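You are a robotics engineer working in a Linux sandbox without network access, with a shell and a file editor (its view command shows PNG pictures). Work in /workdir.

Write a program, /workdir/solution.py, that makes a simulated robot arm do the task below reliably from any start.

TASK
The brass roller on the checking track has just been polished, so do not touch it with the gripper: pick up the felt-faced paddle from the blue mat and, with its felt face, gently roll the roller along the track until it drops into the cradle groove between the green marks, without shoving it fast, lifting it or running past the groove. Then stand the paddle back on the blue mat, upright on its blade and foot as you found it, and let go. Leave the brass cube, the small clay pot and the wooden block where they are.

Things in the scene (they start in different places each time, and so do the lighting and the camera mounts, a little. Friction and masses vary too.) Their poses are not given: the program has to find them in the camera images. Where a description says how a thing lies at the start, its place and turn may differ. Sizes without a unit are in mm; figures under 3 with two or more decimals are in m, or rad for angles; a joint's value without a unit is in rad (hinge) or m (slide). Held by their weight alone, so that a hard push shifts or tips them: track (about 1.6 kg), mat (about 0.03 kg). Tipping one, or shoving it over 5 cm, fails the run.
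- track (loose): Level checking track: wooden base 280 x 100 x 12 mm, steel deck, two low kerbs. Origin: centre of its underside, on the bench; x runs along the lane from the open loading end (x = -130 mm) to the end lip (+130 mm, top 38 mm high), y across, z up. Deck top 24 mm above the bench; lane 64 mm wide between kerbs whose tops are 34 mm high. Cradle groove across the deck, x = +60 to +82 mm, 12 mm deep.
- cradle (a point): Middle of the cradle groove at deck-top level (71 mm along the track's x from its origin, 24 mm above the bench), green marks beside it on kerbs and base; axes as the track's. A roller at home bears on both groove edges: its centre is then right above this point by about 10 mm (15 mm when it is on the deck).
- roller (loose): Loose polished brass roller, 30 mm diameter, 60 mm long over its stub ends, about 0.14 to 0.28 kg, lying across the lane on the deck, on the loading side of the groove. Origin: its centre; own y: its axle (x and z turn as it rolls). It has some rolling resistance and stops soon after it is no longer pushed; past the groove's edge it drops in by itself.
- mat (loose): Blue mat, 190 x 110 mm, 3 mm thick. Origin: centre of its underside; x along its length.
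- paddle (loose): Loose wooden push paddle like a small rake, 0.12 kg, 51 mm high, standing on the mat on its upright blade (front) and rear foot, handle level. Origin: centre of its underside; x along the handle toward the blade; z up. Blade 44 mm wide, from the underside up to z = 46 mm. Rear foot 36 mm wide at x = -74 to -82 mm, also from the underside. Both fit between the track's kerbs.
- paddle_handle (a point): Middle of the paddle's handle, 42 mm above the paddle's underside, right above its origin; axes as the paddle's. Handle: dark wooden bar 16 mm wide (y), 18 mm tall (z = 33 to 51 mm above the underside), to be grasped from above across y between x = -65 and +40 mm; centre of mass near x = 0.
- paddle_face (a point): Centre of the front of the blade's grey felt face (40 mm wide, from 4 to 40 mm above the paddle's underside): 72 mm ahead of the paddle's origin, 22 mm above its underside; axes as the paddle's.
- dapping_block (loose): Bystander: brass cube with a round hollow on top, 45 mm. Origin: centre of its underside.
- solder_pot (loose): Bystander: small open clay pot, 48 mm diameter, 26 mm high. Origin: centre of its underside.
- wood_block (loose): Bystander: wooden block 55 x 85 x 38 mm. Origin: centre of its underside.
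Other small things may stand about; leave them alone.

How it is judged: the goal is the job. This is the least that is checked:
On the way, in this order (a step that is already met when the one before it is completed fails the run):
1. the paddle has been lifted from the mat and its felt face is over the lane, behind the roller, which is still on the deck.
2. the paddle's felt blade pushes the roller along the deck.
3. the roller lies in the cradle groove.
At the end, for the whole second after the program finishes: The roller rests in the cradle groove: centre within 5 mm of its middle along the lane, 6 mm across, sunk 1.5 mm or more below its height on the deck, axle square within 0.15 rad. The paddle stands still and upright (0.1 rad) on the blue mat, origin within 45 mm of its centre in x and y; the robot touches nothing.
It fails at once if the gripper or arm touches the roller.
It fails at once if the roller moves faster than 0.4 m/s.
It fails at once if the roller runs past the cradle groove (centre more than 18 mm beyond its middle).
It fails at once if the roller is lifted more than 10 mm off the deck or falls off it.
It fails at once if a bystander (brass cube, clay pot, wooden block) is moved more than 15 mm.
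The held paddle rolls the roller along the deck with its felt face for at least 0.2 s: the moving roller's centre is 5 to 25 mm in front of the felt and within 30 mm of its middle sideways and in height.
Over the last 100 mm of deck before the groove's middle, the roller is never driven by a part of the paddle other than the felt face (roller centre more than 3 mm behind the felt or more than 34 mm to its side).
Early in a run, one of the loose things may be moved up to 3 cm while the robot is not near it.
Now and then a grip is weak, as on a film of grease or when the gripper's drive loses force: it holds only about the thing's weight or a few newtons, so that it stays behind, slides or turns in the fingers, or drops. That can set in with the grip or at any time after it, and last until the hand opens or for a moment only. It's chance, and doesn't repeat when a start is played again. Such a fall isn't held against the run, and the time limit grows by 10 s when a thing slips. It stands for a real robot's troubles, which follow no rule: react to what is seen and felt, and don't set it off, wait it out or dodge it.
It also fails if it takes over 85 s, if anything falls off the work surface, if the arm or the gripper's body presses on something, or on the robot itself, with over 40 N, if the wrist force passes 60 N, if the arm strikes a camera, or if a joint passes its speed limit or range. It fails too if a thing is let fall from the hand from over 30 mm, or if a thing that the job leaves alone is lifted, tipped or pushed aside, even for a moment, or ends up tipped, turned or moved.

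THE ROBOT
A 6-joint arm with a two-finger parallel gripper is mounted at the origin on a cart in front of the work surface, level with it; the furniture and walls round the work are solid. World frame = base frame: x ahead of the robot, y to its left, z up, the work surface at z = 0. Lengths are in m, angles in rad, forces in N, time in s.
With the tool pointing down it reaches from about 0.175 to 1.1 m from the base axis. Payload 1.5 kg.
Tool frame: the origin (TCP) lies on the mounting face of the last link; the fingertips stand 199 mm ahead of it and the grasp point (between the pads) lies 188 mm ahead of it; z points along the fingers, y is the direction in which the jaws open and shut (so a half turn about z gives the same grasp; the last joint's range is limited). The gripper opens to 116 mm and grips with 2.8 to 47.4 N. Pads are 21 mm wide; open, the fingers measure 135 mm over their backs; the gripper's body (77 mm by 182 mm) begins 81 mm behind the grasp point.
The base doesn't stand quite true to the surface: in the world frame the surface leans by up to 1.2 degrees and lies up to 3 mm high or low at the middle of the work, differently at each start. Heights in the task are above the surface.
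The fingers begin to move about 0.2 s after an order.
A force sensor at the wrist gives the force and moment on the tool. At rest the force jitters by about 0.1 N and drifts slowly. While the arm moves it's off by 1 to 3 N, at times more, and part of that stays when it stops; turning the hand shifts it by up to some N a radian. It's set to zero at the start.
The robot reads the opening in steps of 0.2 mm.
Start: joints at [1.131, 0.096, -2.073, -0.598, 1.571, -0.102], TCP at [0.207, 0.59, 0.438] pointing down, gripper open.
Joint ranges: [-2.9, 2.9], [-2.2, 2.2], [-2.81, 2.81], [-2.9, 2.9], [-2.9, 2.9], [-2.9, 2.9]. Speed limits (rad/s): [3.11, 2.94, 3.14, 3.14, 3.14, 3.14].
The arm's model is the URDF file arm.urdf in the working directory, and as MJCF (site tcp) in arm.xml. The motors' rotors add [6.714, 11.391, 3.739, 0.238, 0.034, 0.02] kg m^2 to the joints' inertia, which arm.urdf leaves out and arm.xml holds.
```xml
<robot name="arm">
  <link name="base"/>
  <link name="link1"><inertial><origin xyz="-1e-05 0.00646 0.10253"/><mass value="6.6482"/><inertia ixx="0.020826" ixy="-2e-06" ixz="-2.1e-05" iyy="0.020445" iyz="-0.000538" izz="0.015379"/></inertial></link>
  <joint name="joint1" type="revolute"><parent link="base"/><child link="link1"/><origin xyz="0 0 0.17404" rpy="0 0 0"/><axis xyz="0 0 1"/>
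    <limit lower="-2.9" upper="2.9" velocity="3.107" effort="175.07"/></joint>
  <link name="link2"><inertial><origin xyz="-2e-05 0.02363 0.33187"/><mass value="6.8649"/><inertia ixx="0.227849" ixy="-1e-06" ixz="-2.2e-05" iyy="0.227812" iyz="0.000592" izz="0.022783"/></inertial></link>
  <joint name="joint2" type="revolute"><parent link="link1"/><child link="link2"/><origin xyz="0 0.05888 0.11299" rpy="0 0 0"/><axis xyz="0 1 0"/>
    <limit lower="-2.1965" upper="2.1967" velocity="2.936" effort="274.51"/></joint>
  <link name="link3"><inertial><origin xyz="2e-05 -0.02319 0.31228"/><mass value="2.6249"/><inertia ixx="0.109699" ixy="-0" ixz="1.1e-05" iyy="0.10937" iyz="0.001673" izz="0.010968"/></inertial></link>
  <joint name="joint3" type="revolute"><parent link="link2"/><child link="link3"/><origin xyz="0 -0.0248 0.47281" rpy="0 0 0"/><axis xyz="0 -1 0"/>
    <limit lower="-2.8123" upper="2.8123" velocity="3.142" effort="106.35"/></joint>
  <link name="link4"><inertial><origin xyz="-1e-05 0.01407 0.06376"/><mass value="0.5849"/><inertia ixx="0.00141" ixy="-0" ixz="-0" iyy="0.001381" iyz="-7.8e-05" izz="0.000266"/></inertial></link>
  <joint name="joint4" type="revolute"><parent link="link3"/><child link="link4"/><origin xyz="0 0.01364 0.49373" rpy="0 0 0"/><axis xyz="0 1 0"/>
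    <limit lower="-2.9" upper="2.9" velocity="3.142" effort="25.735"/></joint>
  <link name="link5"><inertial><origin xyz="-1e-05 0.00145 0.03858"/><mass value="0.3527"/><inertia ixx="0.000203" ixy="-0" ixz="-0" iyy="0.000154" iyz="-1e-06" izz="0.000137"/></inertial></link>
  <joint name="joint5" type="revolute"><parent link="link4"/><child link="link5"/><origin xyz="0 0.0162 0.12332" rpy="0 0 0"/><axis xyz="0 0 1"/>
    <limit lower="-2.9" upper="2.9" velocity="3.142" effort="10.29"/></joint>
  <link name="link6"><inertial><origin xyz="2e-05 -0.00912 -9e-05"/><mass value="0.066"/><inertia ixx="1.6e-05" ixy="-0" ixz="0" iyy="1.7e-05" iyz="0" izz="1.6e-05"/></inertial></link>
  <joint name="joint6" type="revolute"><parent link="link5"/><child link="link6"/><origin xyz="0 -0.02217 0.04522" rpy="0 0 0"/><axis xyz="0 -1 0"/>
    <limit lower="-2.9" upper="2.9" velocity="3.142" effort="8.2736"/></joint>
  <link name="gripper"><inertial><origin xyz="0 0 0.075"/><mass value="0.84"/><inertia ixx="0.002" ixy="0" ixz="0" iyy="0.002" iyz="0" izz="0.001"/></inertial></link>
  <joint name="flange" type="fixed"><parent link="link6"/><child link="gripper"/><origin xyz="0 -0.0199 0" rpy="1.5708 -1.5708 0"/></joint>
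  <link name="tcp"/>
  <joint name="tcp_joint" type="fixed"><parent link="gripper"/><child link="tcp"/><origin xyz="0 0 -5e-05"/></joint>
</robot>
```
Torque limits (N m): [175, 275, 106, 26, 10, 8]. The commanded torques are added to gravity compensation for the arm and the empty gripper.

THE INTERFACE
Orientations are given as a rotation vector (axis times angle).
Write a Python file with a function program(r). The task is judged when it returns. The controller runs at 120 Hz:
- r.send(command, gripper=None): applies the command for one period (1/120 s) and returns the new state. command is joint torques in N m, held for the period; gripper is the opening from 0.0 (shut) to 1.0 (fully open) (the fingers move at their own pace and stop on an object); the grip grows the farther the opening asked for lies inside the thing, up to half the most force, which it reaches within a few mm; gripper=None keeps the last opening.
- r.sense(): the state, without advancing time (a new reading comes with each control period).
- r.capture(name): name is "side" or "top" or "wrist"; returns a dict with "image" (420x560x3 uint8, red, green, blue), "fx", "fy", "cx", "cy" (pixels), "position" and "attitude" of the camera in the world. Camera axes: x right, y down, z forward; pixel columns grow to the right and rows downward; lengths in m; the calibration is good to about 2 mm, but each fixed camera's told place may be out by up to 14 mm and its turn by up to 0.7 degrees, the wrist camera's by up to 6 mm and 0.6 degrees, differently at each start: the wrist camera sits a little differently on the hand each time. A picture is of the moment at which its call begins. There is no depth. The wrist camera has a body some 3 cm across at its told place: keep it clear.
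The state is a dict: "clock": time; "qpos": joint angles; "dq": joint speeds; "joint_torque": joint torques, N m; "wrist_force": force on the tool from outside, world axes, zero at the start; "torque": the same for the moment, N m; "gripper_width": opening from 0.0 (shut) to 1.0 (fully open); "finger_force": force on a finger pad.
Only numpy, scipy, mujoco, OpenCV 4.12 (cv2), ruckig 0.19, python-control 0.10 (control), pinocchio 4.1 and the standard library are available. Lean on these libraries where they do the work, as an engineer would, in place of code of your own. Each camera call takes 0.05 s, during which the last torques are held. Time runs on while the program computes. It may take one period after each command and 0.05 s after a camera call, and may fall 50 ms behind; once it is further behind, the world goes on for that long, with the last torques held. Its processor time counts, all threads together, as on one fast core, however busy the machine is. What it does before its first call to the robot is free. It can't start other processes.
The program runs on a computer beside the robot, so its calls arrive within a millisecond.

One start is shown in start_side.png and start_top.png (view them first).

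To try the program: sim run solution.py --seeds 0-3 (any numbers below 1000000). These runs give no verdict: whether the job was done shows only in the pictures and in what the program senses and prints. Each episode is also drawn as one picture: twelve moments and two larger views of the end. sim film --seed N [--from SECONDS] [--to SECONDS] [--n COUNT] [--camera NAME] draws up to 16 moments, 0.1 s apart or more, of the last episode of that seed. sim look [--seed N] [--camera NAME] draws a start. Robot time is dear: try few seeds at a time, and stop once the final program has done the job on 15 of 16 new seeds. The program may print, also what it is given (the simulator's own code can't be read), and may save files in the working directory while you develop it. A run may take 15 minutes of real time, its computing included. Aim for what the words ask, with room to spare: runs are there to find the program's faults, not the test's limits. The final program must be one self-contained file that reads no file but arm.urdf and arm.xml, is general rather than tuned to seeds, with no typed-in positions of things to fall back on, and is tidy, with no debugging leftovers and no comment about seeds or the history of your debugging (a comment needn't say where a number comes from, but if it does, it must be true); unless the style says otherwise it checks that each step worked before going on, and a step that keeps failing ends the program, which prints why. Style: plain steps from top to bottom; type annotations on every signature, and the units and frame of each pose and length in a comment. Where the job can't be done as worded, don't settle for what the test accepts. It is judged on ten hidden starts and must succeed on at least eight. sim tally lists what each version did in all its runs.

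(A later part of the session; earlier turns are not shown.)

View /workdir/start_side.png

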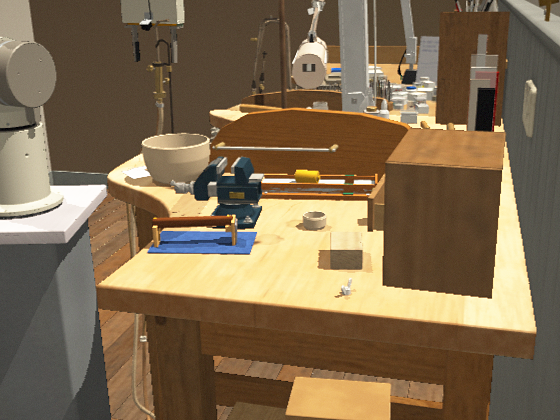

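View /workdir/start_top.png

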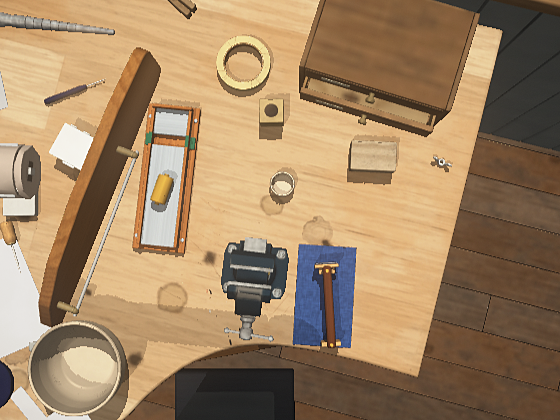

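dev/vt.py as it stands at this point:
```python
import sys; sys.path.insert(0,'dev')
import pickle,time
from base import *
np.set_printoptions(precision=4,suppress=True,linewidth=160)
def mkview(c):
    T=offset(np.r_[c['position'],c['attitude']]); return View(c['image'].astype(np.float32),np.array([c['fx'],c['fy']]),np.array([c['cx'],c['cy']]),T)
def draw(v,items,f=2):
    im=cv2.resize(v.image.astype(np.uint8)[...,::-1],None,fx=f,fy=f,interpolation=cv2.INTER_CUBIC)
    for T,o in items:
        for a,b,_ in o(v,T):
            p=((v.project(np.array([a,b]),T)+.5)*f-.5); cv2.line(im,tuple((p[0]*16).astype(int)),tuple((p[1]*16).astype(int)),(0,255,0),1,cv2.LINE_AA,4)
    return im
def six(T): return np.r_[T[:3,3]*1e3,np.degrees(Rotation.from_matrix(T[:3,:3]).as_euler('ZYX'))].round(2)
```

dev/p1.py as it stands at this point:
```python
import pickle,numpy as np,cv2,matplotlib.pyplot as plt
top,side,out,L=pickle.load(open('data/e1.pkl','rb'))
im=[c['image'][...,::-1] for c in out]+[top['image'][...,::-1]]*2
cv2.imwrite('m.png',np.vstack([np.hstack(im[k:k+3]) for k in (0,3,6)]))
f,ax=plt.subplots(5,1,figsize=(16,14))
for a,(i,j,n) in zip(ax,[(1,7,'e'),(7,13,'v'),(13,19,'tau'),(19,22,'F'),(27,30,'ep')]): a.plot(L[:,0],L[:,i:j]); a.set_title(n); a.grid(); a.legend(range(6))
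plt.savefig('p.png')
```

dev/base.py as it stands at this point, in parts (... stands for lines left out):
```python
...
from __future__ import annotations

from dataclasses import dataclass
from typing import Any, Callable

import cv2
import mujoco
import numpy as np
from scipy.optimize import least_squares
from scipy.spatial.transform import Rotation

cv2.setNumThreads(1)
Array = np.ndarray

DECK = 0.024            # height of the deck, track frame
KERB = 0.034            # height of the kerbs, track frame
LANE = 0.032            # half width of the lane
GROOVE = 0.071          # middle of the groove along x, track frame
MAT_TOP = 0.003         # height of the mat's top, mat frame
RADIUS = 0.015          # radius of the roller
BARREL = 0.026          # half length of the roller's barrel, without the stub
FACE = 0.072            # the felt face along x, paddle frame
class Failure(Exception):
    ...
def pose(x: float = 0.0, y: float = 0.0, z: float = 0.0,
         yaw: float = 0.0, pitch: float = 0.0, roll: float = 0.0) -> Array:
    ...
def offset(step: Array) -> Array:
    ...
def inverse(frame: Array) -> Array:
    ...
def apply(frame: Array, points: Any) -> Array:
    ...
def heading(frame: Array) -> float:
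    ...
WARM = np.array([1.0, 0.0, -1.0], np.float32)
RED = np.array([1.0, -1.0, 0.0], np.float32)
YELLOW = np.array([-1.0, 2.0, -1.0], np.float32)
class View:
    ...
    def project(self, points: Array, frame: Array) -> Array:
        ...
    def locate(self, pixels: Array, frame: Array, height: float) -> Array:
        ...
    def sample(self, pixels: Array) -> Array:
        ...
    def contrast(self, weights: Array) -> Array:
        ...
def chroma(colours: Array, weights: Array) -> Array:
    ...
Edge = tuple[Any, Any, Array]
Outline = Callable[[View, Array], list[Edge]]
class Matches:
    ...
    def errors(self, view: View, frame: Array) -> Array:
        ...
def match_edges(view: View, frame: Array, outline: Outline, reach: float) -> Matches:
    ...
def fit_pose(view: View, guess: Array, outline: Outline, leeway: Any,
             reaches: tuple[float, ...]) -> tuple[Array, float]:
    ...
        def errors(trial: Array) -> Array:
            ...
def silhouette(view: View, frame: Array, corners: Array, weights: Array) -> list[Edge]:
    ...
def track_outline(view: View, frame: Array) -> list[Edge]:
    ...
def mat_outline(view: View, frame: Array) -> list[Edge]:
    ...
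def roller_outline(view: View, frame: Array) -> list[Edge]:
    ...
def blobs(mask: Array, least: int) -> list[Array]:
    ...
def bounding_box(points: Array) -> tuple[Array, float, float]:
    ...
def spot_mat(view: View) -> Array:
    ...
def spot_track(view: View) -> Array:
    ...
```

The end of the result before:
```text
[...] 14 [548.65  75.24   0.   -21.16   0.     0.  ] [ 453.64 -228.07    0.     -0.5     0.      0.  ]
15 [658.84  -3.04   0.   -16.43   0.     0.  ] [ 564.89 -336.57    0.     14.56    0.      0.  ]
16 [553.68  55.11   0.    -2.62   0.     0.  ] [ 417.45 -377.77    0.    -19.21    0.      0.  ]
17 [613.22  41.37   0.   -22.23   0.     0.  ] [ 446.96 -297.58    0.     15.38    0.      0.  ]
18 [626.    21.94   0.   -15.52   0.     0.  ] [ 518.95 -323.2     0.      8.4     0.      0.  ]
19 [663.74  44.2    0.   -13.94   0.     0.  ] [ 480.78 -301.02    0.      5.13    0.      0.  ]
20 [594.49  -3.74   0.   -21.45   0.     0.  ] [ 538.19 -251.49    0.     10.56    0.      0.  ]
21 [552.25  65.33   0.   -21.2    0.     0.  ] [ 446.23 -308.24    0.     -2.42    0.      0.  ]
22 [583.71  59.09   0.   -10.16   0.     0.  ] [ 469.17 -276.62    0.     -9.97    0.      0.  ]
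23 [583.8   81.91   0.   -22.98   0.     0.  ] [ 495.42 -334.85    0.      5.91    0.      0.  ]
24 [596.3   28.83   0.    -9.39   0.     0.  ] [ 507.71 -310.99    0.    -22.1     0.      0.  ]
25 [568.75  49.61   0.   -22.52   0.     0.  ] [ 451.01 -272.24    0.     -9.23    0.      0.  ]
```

```bash
cd /workdir; cat > dev/t2.py <<'E'
from vt import *
import matplotlib.pyplot as plt
top,side,out,L=pickle.load(open('data/e1.pkl','rb'))
v=mkview(top);tr=spot_track(v);mat=spot_mat(v)
v=mkview(out[6]);M,s=fit_pose(v,mat,mat_outline,[.01,.01,.005,.02,.02,.03],(20,8,3,2))
p=v.locate(np.array([[272.6,113.5],[305,325]]),M,.054);print(p,np.linalg.norm(p[0]-p[1]))
yaw=np.arctan2(*(p[0]-p[1])[[1,0]]); P=M@pose(*p[0][:2],.003,yaw)@pose(-.058)
def rect(ax,v,T,z,xr,yr):
    X,Y=np.meshgrid(np.arange(*xr,.1)/1e3,np.arange(*yr,.1)/1e3); px=v.project(np.dstack([X,Y,X*0+z]),T)
    ax.imshow(cv2.remap(v.image,px.astype(np.float32),None,cv2.INTER_CUBIC).clip(0,255).astype(np.uint8),origin='lower',extent=[*xr,*yr]); ax.set_title(z); ax.minorticks_on(); ax.grid(alpha=.3)
f,ax=plt.subplots(3,3,figsize=(20,17))
rect(ax[0,0],v,P,.046,(40,85),(-28,28));rect(ax[0,1],v,P,.051,(-100,-55),(-28,28));rect(ax[0,2],mkview(out[5]),P,.046,(40,85),(-28,28))
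rect(ax[1,0],mkview(out[4]),P,.046,(40,85),(-28,28));rect(ax[1,1],v,P,.0,(-100,-55),(-28,28))
v=mkview(out[2]);T,s=fit_pose(v,tr,track_outline,[.01,.01,.005,.02,.02,.03],(20,8,3,2))
q=v.locate(np.array([[255,205.]]),T,.039)[0];R,s=fit_pose(v,T@pose(*q,.1),roller_outline,[.005,.005,0,0,0,.2],(8,4,2));print(six(inverse(T)@R),s)
rect(ax[1,2],v,R,0,(-35,35),(-25,25))
rect(ax[2,0],mkview(out[1]),R,0,(-35,35),(-25,25))
rect(ax[2,1],mkview(out[3]),T,.034,(40,150),(-55,55))
rect(ax[2,2],mkview(out[3]),T,.024,(40,150),(-55,55))
for k in (0,1,3,4):
    w=mkview(out[k]);R2,s=fit_pose(w,R,roller_outline,[.005,.005,0,0,0,.2],(8,4,2));print(six(inverse(T)@R2),s)
plt.tight_layout();plt.savefig('p.png',dpi=95)
E
python dev/t2.py
```

View /workdir/p.png

```text
[[ 0.0548  0.011   0.054 ]
 [-0.0801 -0.0074  0.054 ]] 0.1362067439297073
[-35.25  -2.9   39.     5.85   0.     0.  ] 0.9404761904761905
[-35.25  -1.98  39.     4.97   0.     0.  ] 0.696969696969697
[-35.42  -2.57  39.     6.05   0.     0.  ] 0.8918918918918919
[-35.11  -3.04  39.     5.61   0.     0.  ] 0.8076923076923077
[-35.56  -1.92  39.     5.86   0.     0.  ] 0.8732394366197183
```

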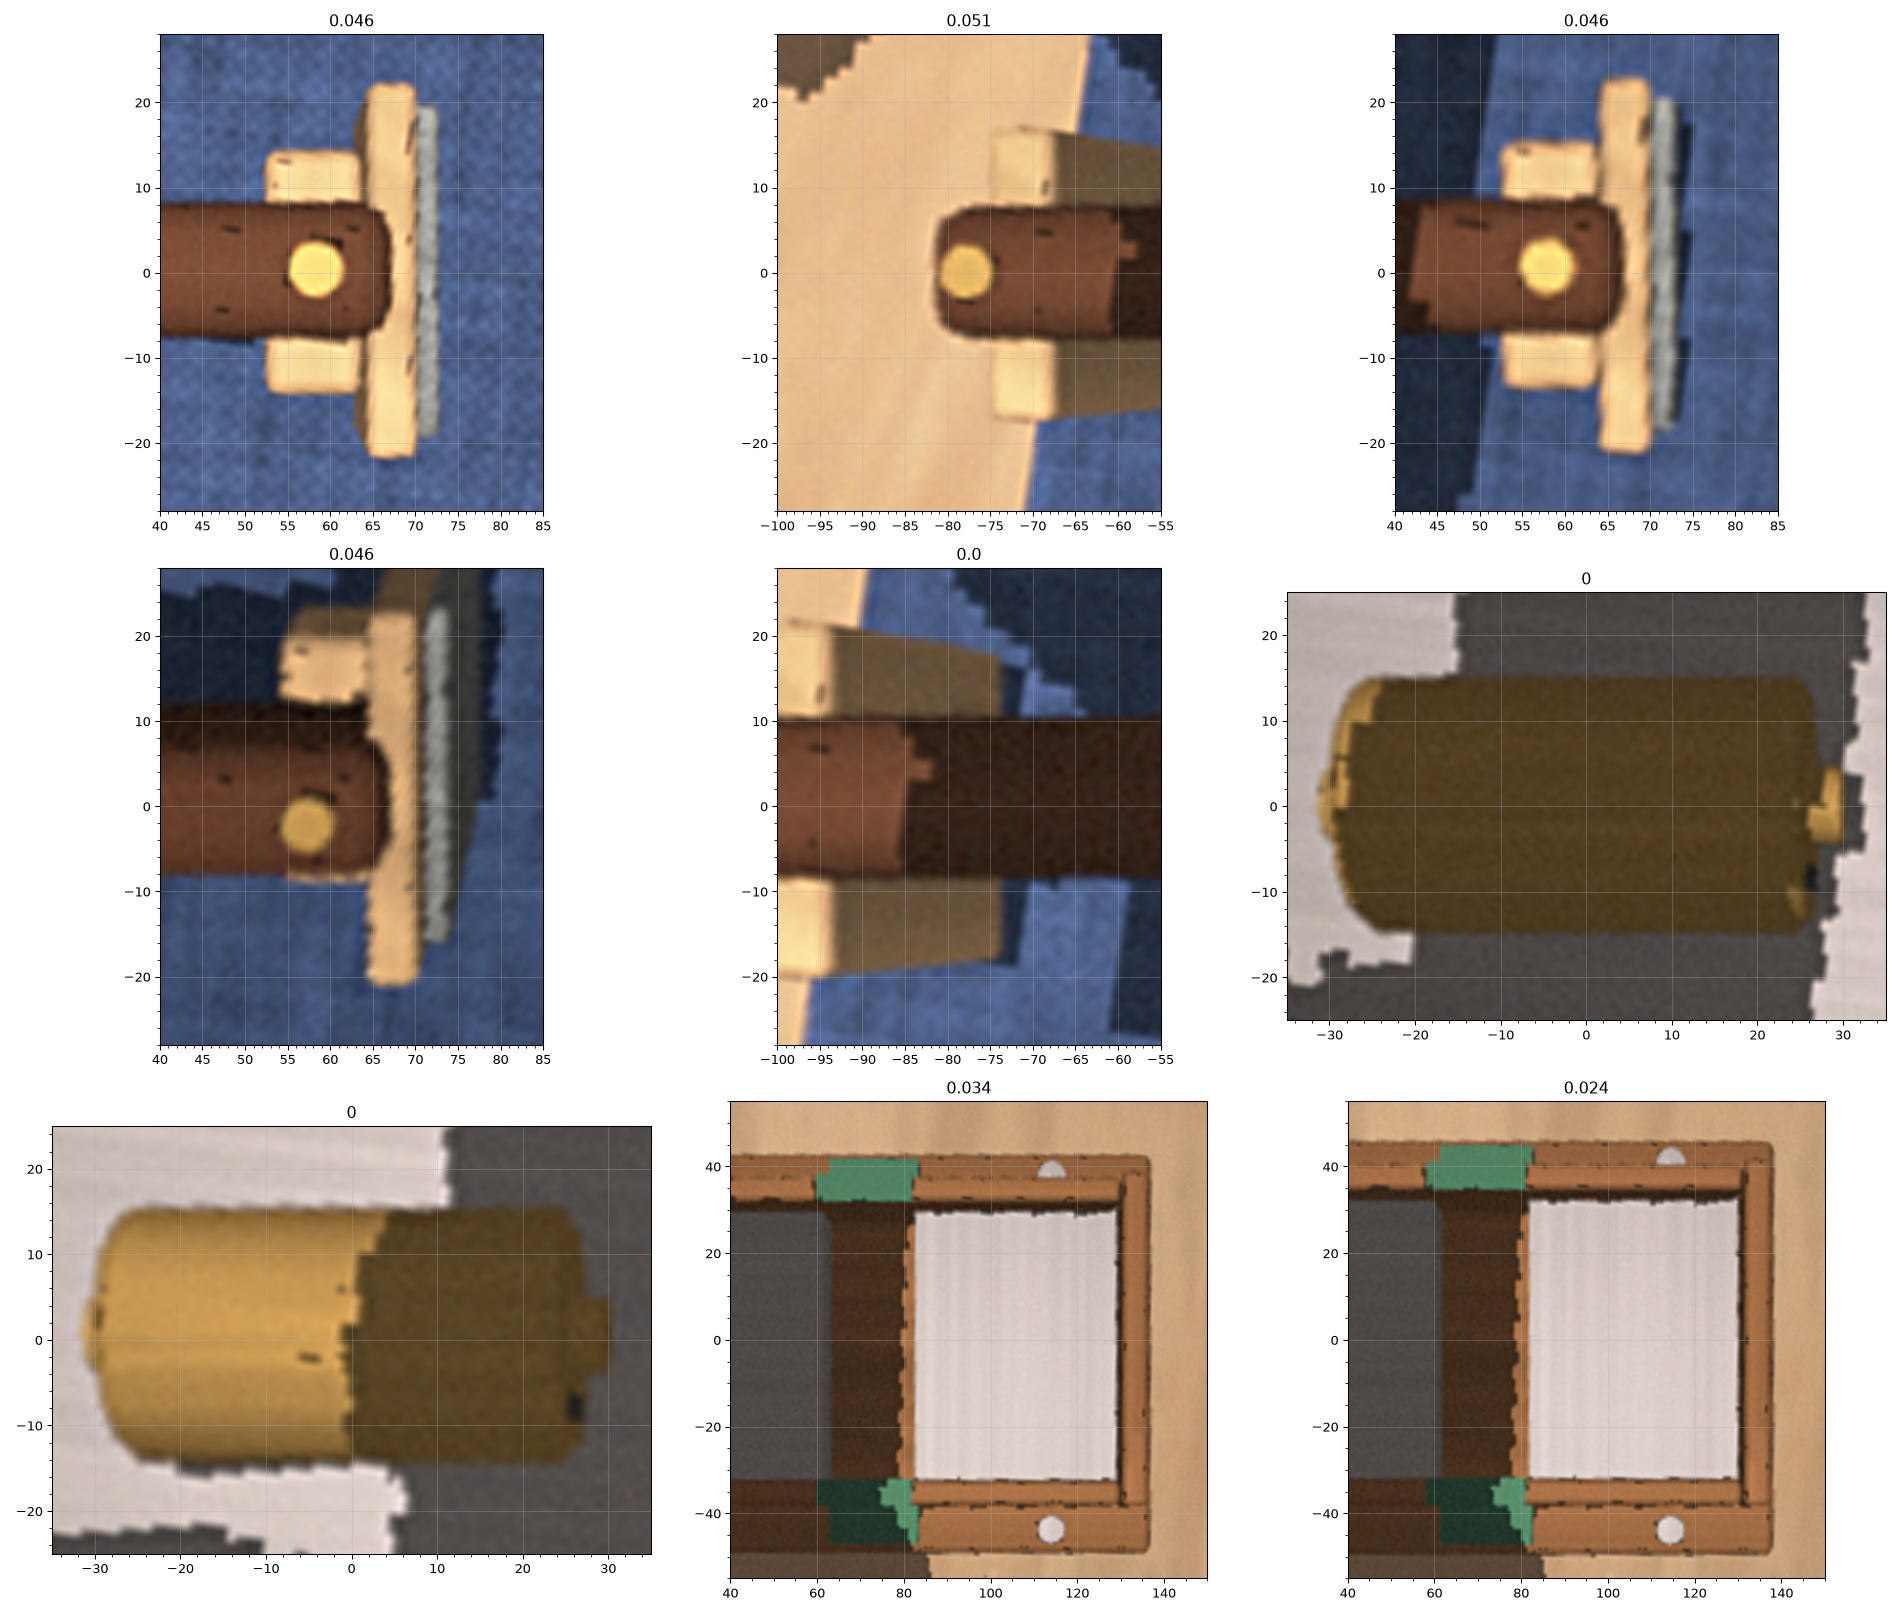

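```bash
cd /workdir; python - <<'E'
s=open('dev/base.py').read()
s=s.replace("import numpy as np\n","import numpy as np\nimport ruckig\n")
s+='''

def paddle_outline(view: View, frame: Array) -> list[Edge]:
    """Border of the paddle's handle, its two brass pins and the top of its blade."""
    turns = np.linspace(0, 2 * np.pi, 12, endpoint=False)
    section = [(0.004 * (np.cos(turn) + np.sign(np.cos(turn + 0.1))),
                0.042 + 0.004 * np.sin(turn) + 0.005 * np.sign(np.sin(turn + 0.1))) for turn in turns]
    bar = np.array([(x, y, z) for x in (-0.075, 0.050) for y, z in section])
    edges = [edge for edge in silhouette(view, frame, bar, RED) if edge[0][0] != edge[1][0]]
    for x in (-0.078, 0.058):
        pin = [(x + 0.0033 * np.cos(turn), 0.0033 * np.sin(turn), 0.0515) for turn in turns]
        edges += [(pin[index - 1], pin[index], YELLOW) for index in range(len(pin))]
    edges.append(((0.070, -0.019, 0.046), (0.070, 0.019, 0.046), WARM))
    return edges


def spot_paddle(view: View, support: Array) -> Array:
    """Pose (world frame) of the paddle standing on a support, the plane z = 0 of that pose."""
    red = view.contrast(RED)
    fits = [(np.eye(4), 0.0)]
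    mask = cv2.morphologyEx((red > np.median(red) + 0.14).astype(np.uint8), cv2.MORPH_OPEN, np.ones((3, 3)))
    for blob in blobs(mask, 300):
        box, length, width = bounding_box(view.locate(blob, support, 0.047))
        if abs(length - 0.148) < 0.025 and 0.010 < width < 0.030:
            for yaw in (0.0, np.pi):
                fits.append(fit_pose(view, support @ box @ pose(yaw=yaw) @ pose(0.0075), paddle_outline,
                                     [0.005, 0.003, 0.001, 0, 0.005, 0.03], (6, 3, 2)))
    paddle, share = max(fits, key=lambda fit: fit[1])
    if share < 0.5:
        raise Failure("the paddle is not in sight")
    return paddle


def spot_roller(view: View, track: Array) -> tuple[float, float, float]:
    """The roller's x, y (m) and the direction of its axle (0 to pi rad), in the track frame."""
    x, y = np.meshgrid(np.arange(-0.135, 0.125, 0.001), np.arange(-0.031, 0.0315, 0.001))
    points = np.dstack([x, y, np.full_like(x, DECK + RADIUS)])
    colours = cv2.GaussianBlur(view.sample(view.project(points, track)), (0, 0), 1.0)
    yellow, red = chroma(colours, YELLOW), chroma(colours, RED)
    mask = (yellow > np.median(yellow) + 0.22) & (red > -0.05) & (colours.sum(axis=2) > 40)
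    fits = [(np.eye(4), 0.0)]
    for blob in blobs(mask, 500)[:1]:
        middle = np.array([x[0, 0], y[0, 0]]) + 0.001 * blob.mean(axis=0)
        (xx, xy), (_, yy) = np.cov(blob.T)
        guess = track @ pose(*middle, DECK + RADIUS, 0.5 * np.arctan2(2 * xy, xx - yy))
        fits.append(fit_pose(view, guess, roller_outline, [0.005, 0.005, 0, 0, 0, 0.2], (8, 4, 2)))
    roller, share = max(fits, key=lambda fit: fit[1])
    if share < 0.35:
        raise Failure("the roller is not in sight")
    roller = inverse(track) @ roller
    return roller[0, 3], roller[1, 3], heading(roller) % np.pi


# ---------------------------------------------------------------- the arm

PERIOD = 1 / 120
HAND = pose(z=0.188, roll=np.pi)                            # the hand in the tool frame
DRY_FRICTION = np.array([9.0, 13.5, 7.0, 1.6, 0.5, 0.45])   # N m
WET_FRICTION = np.array([7.5, 10.0, 6.0, 0.5, 0.3, 0.3])    # N m s/rad
BANDWIDTH = 42.0                                            # rad/s


class Arm:
    """Moves the hand along straight lines by computed torque, and takes pictures."""

    def __init__(self, r: Any) -> None:
        self.model = mujoco.MjModel.from_xml_path("arm.xml")
        self.model.opt.gravity[:] = 0.0     # the robot compensates for gravity itself
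        self.data = mujoco.MjData(self.model)
        self.r = r
        self.state = r.sense()
        self.joints = np.array(self.state["qpos"])      # commanded angles
        self.speeds = np.zeros(6)                       # commanded speeds
        self.integral = np.zeros(6)
        self.opening = 1.0
        self.mount = np.eye(4)      # true pose of the wrist camera in its told frame
        self.path = ruckig.InputParameter(6)            # the hand's x, y, z, yaw, pitch, roll
        self.path.current_position = self.coordinates(self.hand())
        self.path.synchronization = ruckig.Synchronization.Phase
        self.planner = ruckig.Ruckig(6, PERIOD)

    @staticmethod
    def coordinates(frame: Array) -> Array:
        """The six numbers from which pose() makes this pose."""
        return np.r_[frame[:3, 3], Rotation.from_matrix(frame[:3, :3]).as_euler("ZYX")]

    def hand(self, joints: Array | None = None) -> Array:
        """Pose of the hand in the world frame, now or at the given joint angles."""
        self.data.qpos[:] = self.state["qpos"] if joints is None else joints
        mujoco.mj_kinematics(self.model, self.data)
        tool = np.eye(4)
        tool[:3, :3], tool[:3, 3] = self.data.site_xmat[0].reshape(3, 3), self.data.site_xpos[0]
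        return tool @ HAND

    def step(self) -> None:
        """Follow the path's current point for one control period."""
        goal, joints, jacobian = pose(*self.path.current_position), self.joints.copy(), np.zeros((6, 6))
        for _ in range(2):
            hand = self.hand(joints)
            mujoco.mj_comPos(self.model, self.data)
            mujoco.mj_jac(self.model, self.data, jacobian[:3], jacobian[3:], hand[:3, 3].copy(),
                          self.model.site_bodyid[0])
            turn = Rotation.from_matrix(goal[:3, :3] @ hand[:3, :3].T).as_rotvec()
            joints += np.linalg.solve(jacobian, np.r_[goal[:3, 3] - hand[:3, 3], turn])
        speeds = (joints - self.joints) / PERIOD
        error = self.joints - self.state["qpos"]
        lag = (speeds + self.speeds) / 2 - self.state["dq"]
        self.integral += 8.0 * error * PERIOD
        self.data.qvel[:] = speeds
        self.data.qacc[:] = ((speeds - self.speeds) / PERIOD + 1.6 * BANDWIDTH * lag
                             + BANDWIDTH ** 2 * (error + self.integral))
        mujoco.mj_inverse(self.model, self.data)
        torques = self.data.qfrc_inverse + DRY_FRICTION * np.tanh(speeds / 0.003) + WET_FRICTION * speeds
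        self.joints, self.speeds = joints, speeds
        self.state = self.r.send(torques, self.opening)

    def wait(self, seconds: float) -> None:
        """Hold still."""
        for _ in range(round(seconds / PERIOD)):
            self.step()

    def move(self, goal: Array, speed: float, stop: Callable[[], bool] | None = None) -> bool:
        """Take the hand to a pose (world frame) at up to speed (m/s); False if stopped short."""
        path, point = self.path, ruckig.OutputParameter(6)
        path.control_interface = ruckig.ControlInterface.Position
        path.target_position = self.coordinates(goal)
        path.max_velocity = [speed] * 3 + [min(1.5, 10 * speed)] * 3
        path.max_acceleration = [min(1.5, 0.2 + 4 * speed)] * 3 + [4.0] * 3
        path.max_jerk = [12.0] * 3 + [40.0] * 3
        arrived, result = True, ruckig.Result.Working
        while result == ruckig.Result.Working:
            result = self.planner.update(path, point)
            point.pass_to_input(path)
            self.step()
            if arrived and stop is not None and stop():
                arrived, path.control_interface = False, ruckig.ControlInterface.Velocity
                path.max_acceleration = [1.5] * 3 + [4.0] * 3
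        return arrived

    def look(self, name: str = "wrist") -> View:
        """Let the arm settle and take a picture."""
        self.wait(0.05)
        shot = self.r.capture(name)
        camera = offset(np.r_[shot["position"], shot["attitude"]])
        return View(shot["image"].astype(np.float32), np.array([shot["fx"], shot["fy"]]),
                    np.array([shot["cx"], shot["cy"]]), camera @ self.mount if name == "wrist" else camera)


def calibrate(views: list[View], track: Array) -> tuple[Array, Array, float]:
    """From pictures of the track: the true camera pose in the told one, the track's pose (world
    frame), and the typical miss (pixels)."""
    leeway = np.array([0.005] * 3 + [0.01] * 3 + [0.02] * 3 + [0.03] * 3)       # m and rad
    matches = []
    for view in views:
        seen = fit_pose(view, track, track_outline, [0.01, 0.01, 0.005, 0.005, 0.02, 0.03], (14, 6, 3))[0]
        matches.append(match_edges(view, seen, track_outline, 2))

    def errors(trial: Array) -> Array:
        mount, frame = offset((trial * leeway)[:6]), track @ offset((trial * leeway)[6:])
        misses = [found.errors(View(view.image, view.focal, view.centre, view.camera @ mount), frame)
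                  for view, found in zip(views, matches)]
        return np.concatenate(misses + [0.5 * trial])

    rough = least_squares(errors, np.zeros(12), loss="soft_l1", max_nfev=5)
    best = least_squares(errors, rough.x, loss="cauchy", f_scale=0.4, max_nfev=10)
    steps = best.x * leeway
    return offset(steps[:6]), track @ offset(steps[6:]), float(np.quantile(np.abs(best.fun), 0.75))
'''
open('dev/base.py','w').write(s)
E
cat > dev/hook.py <<'E'

import pickle,time,sys
np.set_printoptions(precision=4,suppress=True,linewidth=160)
def six(T): return np.r_[T[:3,3]*1e3,np.degrees(Rotation.from_matrix(T[:3,:3]).as_euler('ZYX'))].round(2)
LOG=[];SHOTS=[];NOTE={}
_step=Arm.step;_look=Arm.look
def step(s):
    _step(s); st=s.state
    LOG.append(np.r_[st['clock'],s.joints-st['qpos'],s.speeds,st['wrist_force'],st['torque'],st['gripper_width'],st['finger_force'],s.path.current_position,s.hand()[:3,3]])
def look(s,name='wrist'):
    v=_look(s,name); SHOTS.append(dict(t=s.state['clock'],name=name,image=v.image.astype(np.uint8),focal=v.focal,centre=v.centre,camera=v.camera,hand=s.hand())); return v
Arm.step=step;Arm.look=look
def dump(tag):
    pickle.dump((np.array(LOG),SHOTS,NOTE),open(f'data/{tag}.pkl','wb'))
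E
cat >> dev/vt.py <<'E'
def load(tag):
    L,S,N=pickle.load(open(f'data/{tag}.pkl','rb'))
    for s in S: s['v']=View(s['image'].astype(np.float32),s['focal'],s['centre'],s['camera'])
    return L,S,N
def sheet(ims,n,path='m.png'):
    ims=list(ims); ims+=[ims[0]*0]*(-len(ims)%n); cv2.imwrite(path,np.vstack([np.hstack(ims[k:k+n]) for k in range(0,len(ims),n)]))
E
cat > dev/t3.py <<'E'
from vt import *
top,side,out,L=pickle.load(open('data/e1.pkl','rb'))
v=mkview(top);tr=spot_track(v);mat=spot_mat(v);print(six(spot_paddle(v,mat@pose(z=.003))),spot_roller(v,tr))
ims=[]
for k in (5,6):
    v=mkview(out[k]);M,s=fit_pose(v,spot_mat(v),mat_outline,[.01,.01,.005,.02,.02,.03],(6,3,2));P=spot_paddle(v,M@pose(z=.003));print(six(P),six(inverse(M)@P),fit_pose(v,P,paddle_outline,[.01,.01,.005,0,.02,.03],(2,)))
    ims.append(draw(v,[(P,paddle_outline)]))
v=mkview(out[1]);T=spot_track(v);print(six(T),spot_roller(v,T))
sheet(ims,2)
class R:
    def sense(s): return dict(qpos=np.array([1.131, 0.096, -2.073, -0.598, 1.571, -0.102]),dq=np.zeros(6))
    def send(s,t,g): s.t=t; return dict(qpos=a.joints.copy(),dq=a.speeds.copy())
a=Arm(R());t=time.time();print(six(a.hand()));a.move(pose(z=.18)@a.hand(),.5);print(six(a.hand()),time.time()-t,a.r.t)
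E
python dev/t3.py
```

View /workdir/m.png

```text
[ 487.88 -271.16    3.27    8.53   -0.06    0.  ] (np.float64(-0.03507685344127287), np.float64(-0.0026125793383246776), 0.0990923783717919)
[ 487.61 -258.8    -2.29    8.64   -0.91    0.29] [-2.99  2.92  1.83  7.83  0.16  0.  ] (array([[ 0.9882, -0.1504,  0.0276,  0.4857],
       [ 0.1505,  0.9886, -0.001 , -0.2591],
       [-0.0271,  0.0051,  0.9996, -0.0048],
       [ 0.    ,  0.    ,  0.    ,  1.    ]]), np.float64(0.9494949494949495))
[ 487.69 -259.03   -1.86    8.58   -0.74    0.49] [-3.12  3.24  2.1   7.8   0.24 -0.  ] (array([[ 0.9884, -0.1505,  0.0221,  0.4865],
       [ 0.1506,  0.9886, -0.0052, -0.2592],
       [-0.021 ,  0.0085,  0.9997, -0.0033],
       [ 0.    ,  0.    ,  0.    ,  1.    ]]), np.float64(0.9523809523809524))
[540.42  64.78   0.    -9.44   0.     0.  ] (np.float64(-0.036177829878062895), np.float64(-0.003022131844643755), 0.106989659990443)
[206.86 589.87 249.56  70.65   0.01   0.01]
[206.86 589.87 429.56  70.65   0.01   0.01] 0.06587600708007812 [-0.0055  0.4407 -0.4595  0.001  -0.     -0.    ]
```

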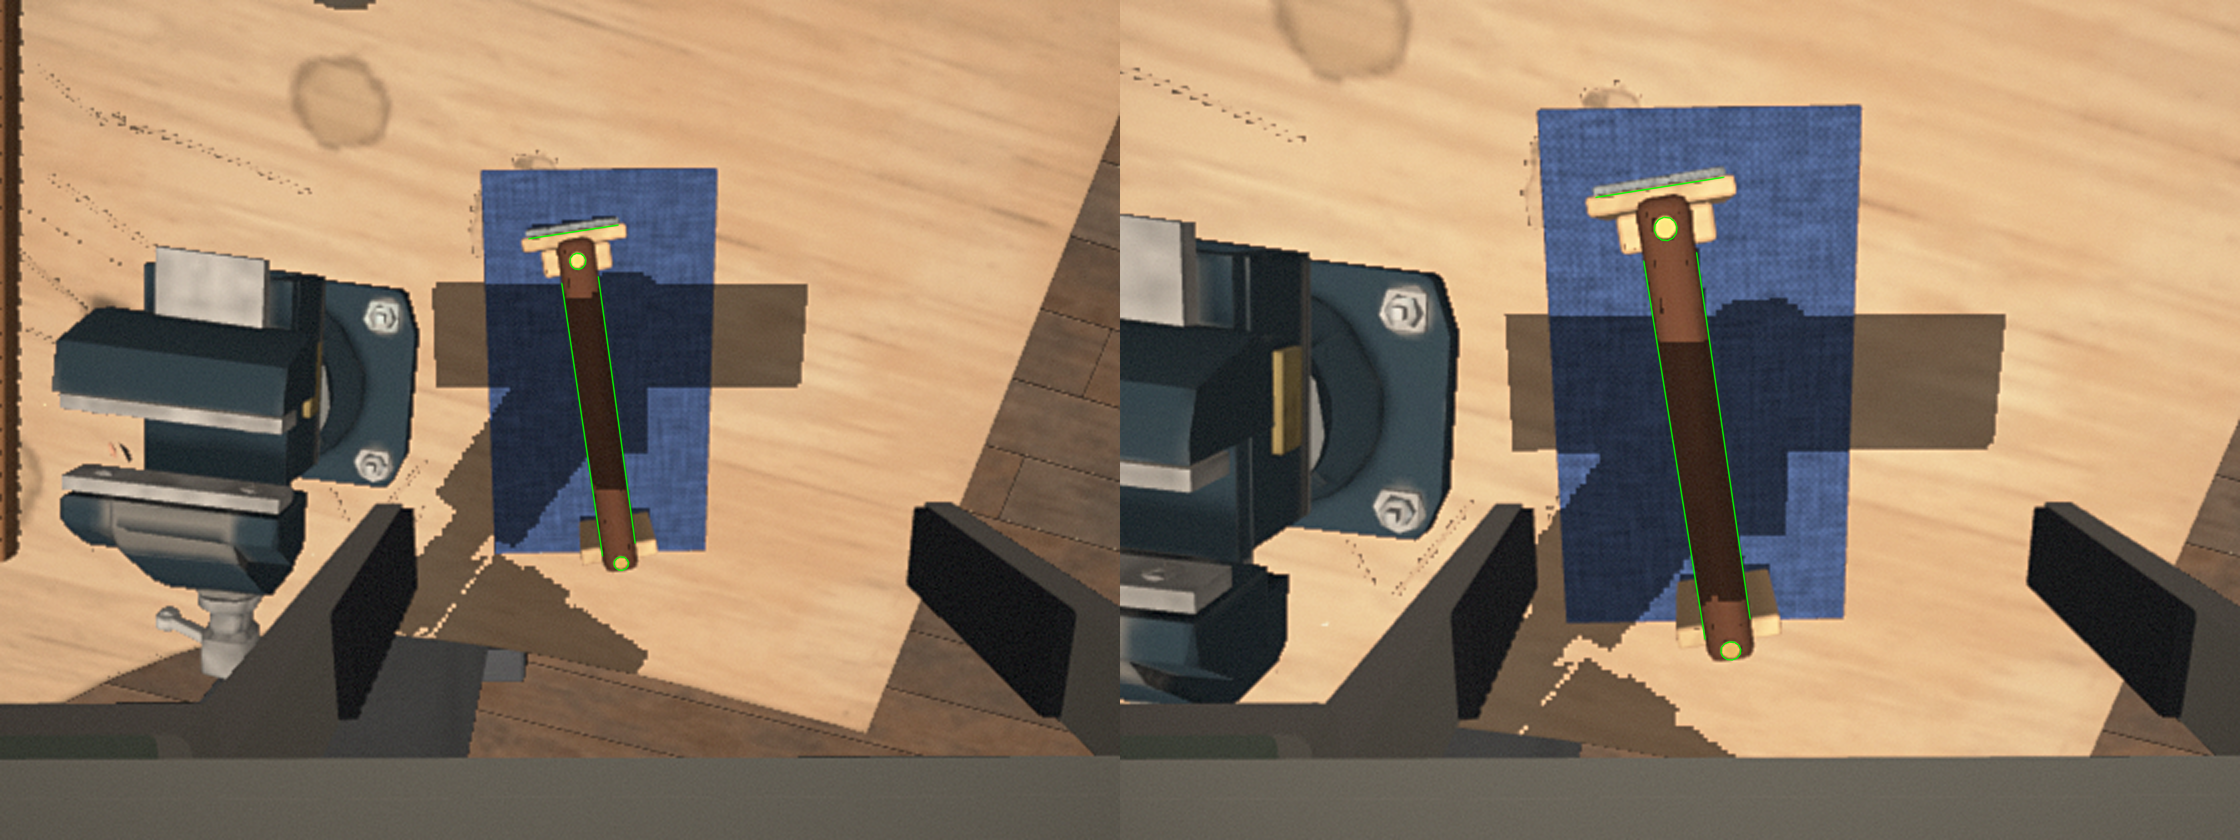

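```bash
cd /workdir; cat > dev/loc.py <<'E'
import mujoco,numpy as np
from scipy.spatial.transform import Rotation as Ro
class Loc:
    def __init__(s,x,y,th,md=.5,mf=.6,mk=.5,mr=.0005,stub=True,cone='elliptic',multi=True,mass=.2):
        pr=lambda a,b,m,r=0:f'<pair geom1="{a}" geom2="{b}" condim="{6 if r else 3}" friction="{m} {m} .002 {r or 1e-4} {r or 1e-4}" solref=".005 1"/>'
        P=pr('r','d1',md,mr)+pr('r','d2',md,mr)+pr('r','k1',mk)+pr('r','k2',mk)+pr('r','felt',mf)+pr('r','blade',.5)
        if stub: P+=pr('s','felt',mf)+pr('s','blade',.5)
        xml=f'''<mujoco><option timestep=".001" cone="{cone}" impratio="10" integrator="implicitfast"><flag multiccd="{'enable' if multi else 'disable'}"/></option>
<default><geom contype="0" conaffinity="0"/></default><worldbody>
<geom name="d1" type="box" size=".095 .038 .006" pos="-.035 0 -.006"/><geom name="d2" type="box" size=".024 .038 .006" pos=".106 0 -.006"/>
<geom name="k1" type="box" size=".13 .003 .005" pos="0 .035 .005"/><geom name="k2" type="box" size=".13 .003 .005" pos="0 -.035 .005"/>
<body pos="{x/1e3} {y/1e3} .015" euler="0 0 {th}"><freejoint/><geom name="r" type="cylinder" size=".015 .026" euler="0 90 0" mass="{mass}"/><geom name="s" type="cylinder" size=".0045 .03" euler="0 90 0" mass="0.001"/></body>
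<body><joint type="slide" axis="1 0 0" armature="1000"/><joint type="slide" axis="0 1 0" armature="1000"/><joint type="slide" axis="0 0 1" armature="1000"/><joint axis="0 0 1" armature="100"/><joint axis="0 1 0" armature="100"/>
<geom name="felt" type="box" size=".001 .02 .018" pos="-.001 0 .022" mass=".001"/><geom name="blade" type="box" size=".003 .022 .023" pos="-.005 0 .023" mass=".001"/></body>
</worldbody><contact>{P}</contact></mujoco>'''
        s.m=mujoco.MjModel.from_xml_string(xml); s.d=mujoco.MjData(s.m); s.d.qpos[9]=.2; s.p=np.array([0,0,200.,0,0]); s.wood=0; s.vmax=0
        mujoco.mj_step(s.m,s.d,100)
    U=np.array([1e-3,1e-3,1e-3,np.pi/180,np.pi/180])
    def put(s,p): s.p=np.r_[p,0][:5].astype(float); s.d.qpos[7:]=s.p*s.U; s.d.qvel[6:]=0
    def go(s,p,v=25):
        p=np.r_[p,0][:5].astype(float); T=max(np.linalg.norm((p-s.p)[:3])/v,np.abs(p-s.p)[3:].max()/30,.02); n=int(T*100)
        for i in range(n):
            s.d.qpos[7:]=(s.p+(p-s.p)*i/n)*s.U; s.d.qvel[6:]=(p-s.p)*s.U/(n*.01); mujoco.mj_step(s.m,s.d,10)
            s.vmax=max(s.vmax,np.linalg.norm(s.d.qvel[:3]))
            if (s.d.contact.geom==7).any(): s.wood+=1
        s.put(p); mujoco.mj_step(s.m,s.d,100)
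    def st(s):
        a=s.d.xmat[1].reshape(3,3)[:,0]; return s.d.qpos[0]*1e3,s.d.qpos[1]*1e3,np.degrees(np.arctan2(a[1],a[0]))
    def z(s): return s.d.qpos[2]*1e3
def u(a): a=np.radians(a); return np.array([np.cos(a),np.sin(a)])
VAR=[dict(md=.3,mf=.3),dict(md=.3,mf=.8),dict(md=.6,mf=.3),dict(md=.6,mf=.6),dict(md=.8,mf=.9,mk=.8),dict(md=.6,mf=.6,mr=.0015),dict(md=.6,mf=.6,cone='pyramidal'),dict(md=.6,mf=.6,multi=False)]
E
cat > dev/l1.py <<'E'
from loc import *
f=lambda L:'(%4.0f %3.0f %3.0f)'%L.st()
print('flat push straight')
for th in (10,30,45,60,75):
  print(th)
  for k in VAR:
    L=Loc(-60,0,th,**k); L.put([-93,0,2,0]); o=''
    for i in range(7): L.go(L.p+[20,0,0,0,0]); o+=f(L)
    print('  ',o,'z%.0f'%L.z(),k)
print('annulus')
for drag in (0,-30):
 for k in VAR:
    L=Loc(-60,0,8,**k); o=''
    for i in range(24):
        x,y,th=L.st(); psi=min(th+4,25); c=np.array([x,y])-26*u(th)-9*u(th+90)-20*u(psi+90)
        if i==0: L.put([*(c-3*u(th)),12,psi])
        L.go([*(c+3*u(th+drag)),12,psi])
        if i%3==2:o+=f(L)
    print(drag,o,L.wood)
E
time python dev/l1.py
```

```text
flat push straight
10
   ( -43  -4   7)( -23  -7   3)(  -3  -8  -0)(  17  -8  -0)(  37  -8  -0)(  57  -8  -0)(  77  -9  -0) z15 {'md': 0.3, 'mf': 0.3}
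   ( -43   0  11)( -23  -0  11)(  -3  -0  12)(  17  -1  12)(  37  -1  13)(  57  -3  12)(  77  -4  12) z15 {'md': 0.3, 'mf': 0.8}
   ( -43  -5   7)( -23  -8   3)(  -3  -9  -0)(  17  -9  -0)(  37  -9  -0)(  57  -9  -0)(  77  -9  -0) z15 {'md': 0.6, 'mf': 0.3}
   ( -43  -1  10)( -23  -2   9)(  -3  -3   9)(  17  -3   9)(  37  -3   9)(  57  -5   7)(  77  -7   4) z15 {'md': 0.6, 'mf': 0.6}
   ( -42   1  11)( -23   2  13)(  -3   3  14)(  17   3  16)(  37   2  17)(  57   2  18)(  77   0  18) z15 {'md': 0.8, 'mf': 0.9, 'mk': 0.8}
   ( -43  -1  10)( -23  -1  10)(  -3  -2  10)(  17  -3  10)(  37  -3  10)(  57  -5   9)(  77  -6   6) z15 {'md': 0.6, 'mf': 0.6, 'mr': 0.0015}
   ( -43 -12  14)( -23 -10  21)(  -3 -10  21)(  17 -10  21)(  37 -10  21)(  57 -10  20)(  77 -10  21) z15 {'md': 0.6, 'mf': 0.6, 'cone': 'pyramidal'}
   ( -43  -7  -0)( -23  -6  -0)(  -3  -6  -0)(  17  -5   0)(  37  -5  -0)(  57  -5  -0)(  77  -5   0) z15 {'md': 0.6, 'mf': 0.6, 'multi': False}
30
   ( -43  -9  24)( -23 -10  19)(  -3 -11  15)(  17 -13  12)(  37 -15   8)(  57 -18  -0)(  77 -18  -0) z15 {'md': 0.3, 'mf': 0.3}
   ( -43  -0  31)( -23  -0  32)(  -3  -0  34)(  17   1  36)(  37   2  41)(  56   3  46)(  76   2  51) z15 {'md': 0.3, 'mf': 0.8}
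   ( -43  -9  23)( -23 -11  18)(  -3 -12  14)(  17 -14   9)(  37 -16   5)(  57 -18  -0)(  77 -18  -0) z15 {'md': 0.6, 'mf': 0.3}
   ( -43  -2  29)( -23  -4  27)(  -3  -6  25)(  17  -8  22)(  37  -9  21)(  57 -10  19)(  77 -11  16) z15 {'md': 0.6, 'mf': 0.6}
   ( -43   2  34)( -23   4  42)(  -4   3  46)(  14   2  58)(  29   2  75)(  47  -2  78)(  66  -3  78) z14 {'md': 0.8, 'mf': 0.9, 'mk': 0.8}
   ( -43  -1  30)( -23  -3  29)(  -3  -4  27)(  17  -6  25)(  37  -8  21)(  57  -9  21)(  77 -10  19) z15 {'md': 0.6, 'mf': 0.6, 'mr': 0.0015}
   ( -43  -9  21)( -23 -10  21)(  -3 -10  21)(  17 -10  21)(  37 -10  21)(  57 -10  20)(  77 -10  21) z15 {'md': 0.6, 'mf': 0.6, 'cone': 'pyramidal'}
   ( -43 -11  17)( -23 -15   6)(  -3 -17  -0)(  17 -16  -0)(  37 -16  -0)(  57 -15  -0)(  77 -15  -0) z15 {'md': 0.6, 'mf': 0.6, 'multi': False}
45
   ( -44  -4  45)( -24  -4  44)(  -4  -4  45)(  16  -4  44)(  36  -4  44)(  56  -4  42)(  77  -5  37) z15 {'md': 0.3, 'mf': 0.3}
   ( -44   1  50)( -26   2  58)(  -8   1  66)(  10  -3  71)(  25  -4  81)(  44  -5  86)(  71  -5  90) z10 {'md': 0.3, 'mf': 0.8}
   ( -44  -4  44)( -23  -4  40)(  -3  -6  34)(  17  -8  25)(  37 -10  18)(  57 -15   7)(  77 -18  -0) z15 {'md': 0.6, 'mf': 0.3}
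   ( -44  -3  48)( -26  -3  56)( -10  -3  68)(   6  -4  79)(  24  -5  85)(  43  -5  88)(  71  -6  90) z10 {'md': 0.6, 'mf': 0.6}
   ( -45   2  56)( -31   3  75)( -12  -1  78)(   6  -4  81)(  23  -5  86)(  44  -6  89)(  71  -6  90) z10 {'md': 0.8, 'mf': 0.9, 'mk': 0.8}
   ( -44  -3  48)( -26  -3  57)( -10  -3  69)(   5  -4  80)(  23  -5  86)(  42  -5  90)(  69  -5  90) z12 {'md': 0.6, 'mf': 0.6, 'mr': 0.0015}
   ( -46  -3  55)( -30  -3  68)( -14  -4  79)(   4  -5  84)(  24  -5  87)(  43  -6  89)(  71  -5  90) z10 {'md': 0.6, 'mf': 0.6, 'cone': 'pyramidal'}
   ( -43  -4  39)( -23  -9  21)(  -3 -12  12)(  17 -18   0)(  37 -17  -0)(  57 -17  -0)(  77 -17   0) z15 {'md': 0.6, 'mf': 0.6, 'multi': False}
60
   ( -48  -2  63)( -32  -3  73)( -15  -4  80)(   4  -5  84)(  24  -5  87)(  43  -6  89)(  71  -6  90) z10 {'md': 0.3, 'mf': 0.3}
   ( -48  -1  65)( -32  -3  74)( -16  -4  83)(   4  -5  87)(  23  -5  90)(  43  -5  90)(  71  -5  90) z10 {'md': 0.3, 'mf': 0.8}
   ( -48  -2  63)( -32  -3  73)( -15  -4  80)(   4  -5  84)(  24  -5  86)(  43  -5  88)(  71  -6  90) z10 {'md': 0.6, 'mf': 0.3}
   ( -48  -2  65)( -34  -3  76)( -16  -5  83)(   3  -5  87)(  23  -6  89)(  43  -6  90)(  71  -6  90) z10 {'md': 0.6, 'mf': 0.6}
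   ( -50   2  70)( -31  -2  75)( -16  -4  82)(   3  -5  87)(  23  -6  90)(  43  -6  90)(  71  -6  90) z10 {'md': 0.8, 'mf': 0.9, 'mk': 0.8}
   ( -48  -2  65)( -34  -4  78)( -16  -5  85)(   2  -5  90)(  22  -5  90)(  42  -5  90)(  69  -5  90) z12 {'md': 0.6, 'mf': 0.6, 'mr': 0.0015}
   ( -48  -2  66)( -34  -4  78)( -16  -5  84)(   4  -5  87)(  24  -6  89)(  43  -5  90)(  71  -5  90) z10 {'md': 0.6, 'mf': 0.6, 'cone': 'pyramidal'}
   ( -47  -2  63)( -31  -3  73)( -14  -4  81)(   5  -5  86)(  25  -5  88)(  45  -6  89)(  71  -6  90) z10 {'md': 0.6, 'mf': 0.6, 'multi': False}
75
   ( -52  -2  76)( -35  -4  80)( -16  -5  84)(   3  -5  87)(  23  -6  89)(  43  -6  90)(  71  -6  90) z10 {'md': 0.3, 'mf': 0.3}
   ( -52  -2  77)( -35  -4  82)( -16  -5  87)(   3  -5  90)(  23  -5  90)(  43  -5  90)(  71  -5  90) z10 {'md': 0.3, 'mf': 0.8}
   ( -51  -2  75)( -35  -4  80)( -16  -5  84)(   3  -5  86)(  23  -5  88)(  43  -6  88)(  71  -6  90) z10 {'md': 0.6, 'mf': 0.3}
   ( -52  -2  76)( -35  -4  81)( -17  -5  86)(   3  -6  88)(  23  -6  90)(  43  -6  90)(  71  -6  90) z10 {'md': 0.6, 'mf': 0.6}
   ( -52  -2  76)( -35  -4  82)( -17  -5  87)(   4  -6  89)(  23  -6  90)(  44  -6  90)(  71  -6  90) z10 {'md': 0.8, 'mf': 0.9, 'mk': 0.8}
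   ( -53  -2  77)( -35  -4  82)( -17  -5  88)(   2  -5  90)(  23  -5  90)(  42  -5  90)(  70  -5  90) z11 {'md': 0.6, 'mf': 0.6, 'mr': 0.0015}
   ( -52  -2  77)( -35  -4  82)( -16  -5  87)(   4  -6  89)(  23  -6  90)(  43  -5  90)(  71  -4  90) z10 {'md': 0.6, 'mf': 0.6, 'cone': 'pyramidal'}
   ( -51  -2  76)( -34  -4  81)( -15  -5  85)(   5  -5  88)(  25  -6  89)(  44  -6  89)(  71  -6  90) z10 {'md': 0.6, 'mf': 0.6, 'multi': False}
annulus
0 ( -52   3  15)( -44   6  24)( -35   7  28)( -25   7  30)( -14   6  31)(  -3   6  32)(   8   6  32)(  19   6  32) 30
0 ( -52   4  13)( -44   9  19)( -33  11  17)( -21  11  16)( -10  11  16)(   1  10  18)(  12   9  21)(  22   8  25) 0
0 ( -52   1  16)( -43   1  25)( -34   2  31)( -25   4  37)( -15   5  36)(  -3   6  34)(   8   6  33)(  18   6  33) 92
0 ( -51   3  14)( -43   5  21)( -35   8  27)( -25   7  27)( -14   7  30)(  -4   6  31)(   7   6  32)(  18   6  32) 0
0 ( -51   3  13)( -43   6  18)( -34   9  21)( -22  10  19)( -11  10  19)(  -0  10  20)(  11   9  21)(  21   8  26) 0
0 ( -52   3  14)( -43   5  21)( -35   8  26)( -25   8  26)( -14   8  26)(  -4   8  26)(   6   8  26)(  16   8  27) 0
0 ( -51   2  14)( -42   3  21)( -33   3  27)( -24   5  29)( -14   6  31)(  -3   6  31)(   7   6  31)(  18   6  32) 0
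0 ( -54  10  17)( -43  10  17)( -32   9  23)( -22   7  27)( -12   7  29)(  -1   6  30)(  10   6  31)(  21   6  32) 4
-30 ( -53   1  15)( -46   3  22)( -39   5  28)( -31   6  32)( -22   5  39)( -11   4  42)(  -3   4  47)(   2   3  53) 121
-30 ( -53   2  14)( -46   5  21)( -40   8  26)( -31   8  25)( -22   8  25)( -13   8  27)(  -4   7  28)(   5   6  31) 0
-30 ( -53  -0  15)( -45  -1  23)( -37  -1  30)( -30   0  36)( -23   2  43)( -17   4  50)( -12   3  55)(  -8   4  60) 73
-30 ( -53   1  14)( -46   2  21)( -38   4  27)( -32   6  32)( -22   6  32)( -13   5  36)(  -3   4  40)(   7   4  43) 46
-30 ( -53   1  14)( -45   2  21)( -39   4  27)( -32   7  31)( -26   5  38)( -20   4  46)( -15   4  53)( -10   4  58) 102
-30 ( -53   1  14)( -46   2  21)( -39   4  27)( -32   7  31)( -22   7  30)( -13   7  30)(  -4   6  31)(   5   6  33) 0
-30 ( -53   0  15)( -45  -0  22)( -37  -1  28)( -29  -0  31)( -21   2  33)( -13   4  35)(  -4   5  36)(   6   4  40) 0
-30 ( -56  10  20)( -46   9  21)( -37   6  30)( -28   5  38)( -19   4  42)( -10   4  46)(  -5   3  53)(  -1   4  58) 127

real	0m24.141s
user	0m24.641s
sys	0m0.158s
```

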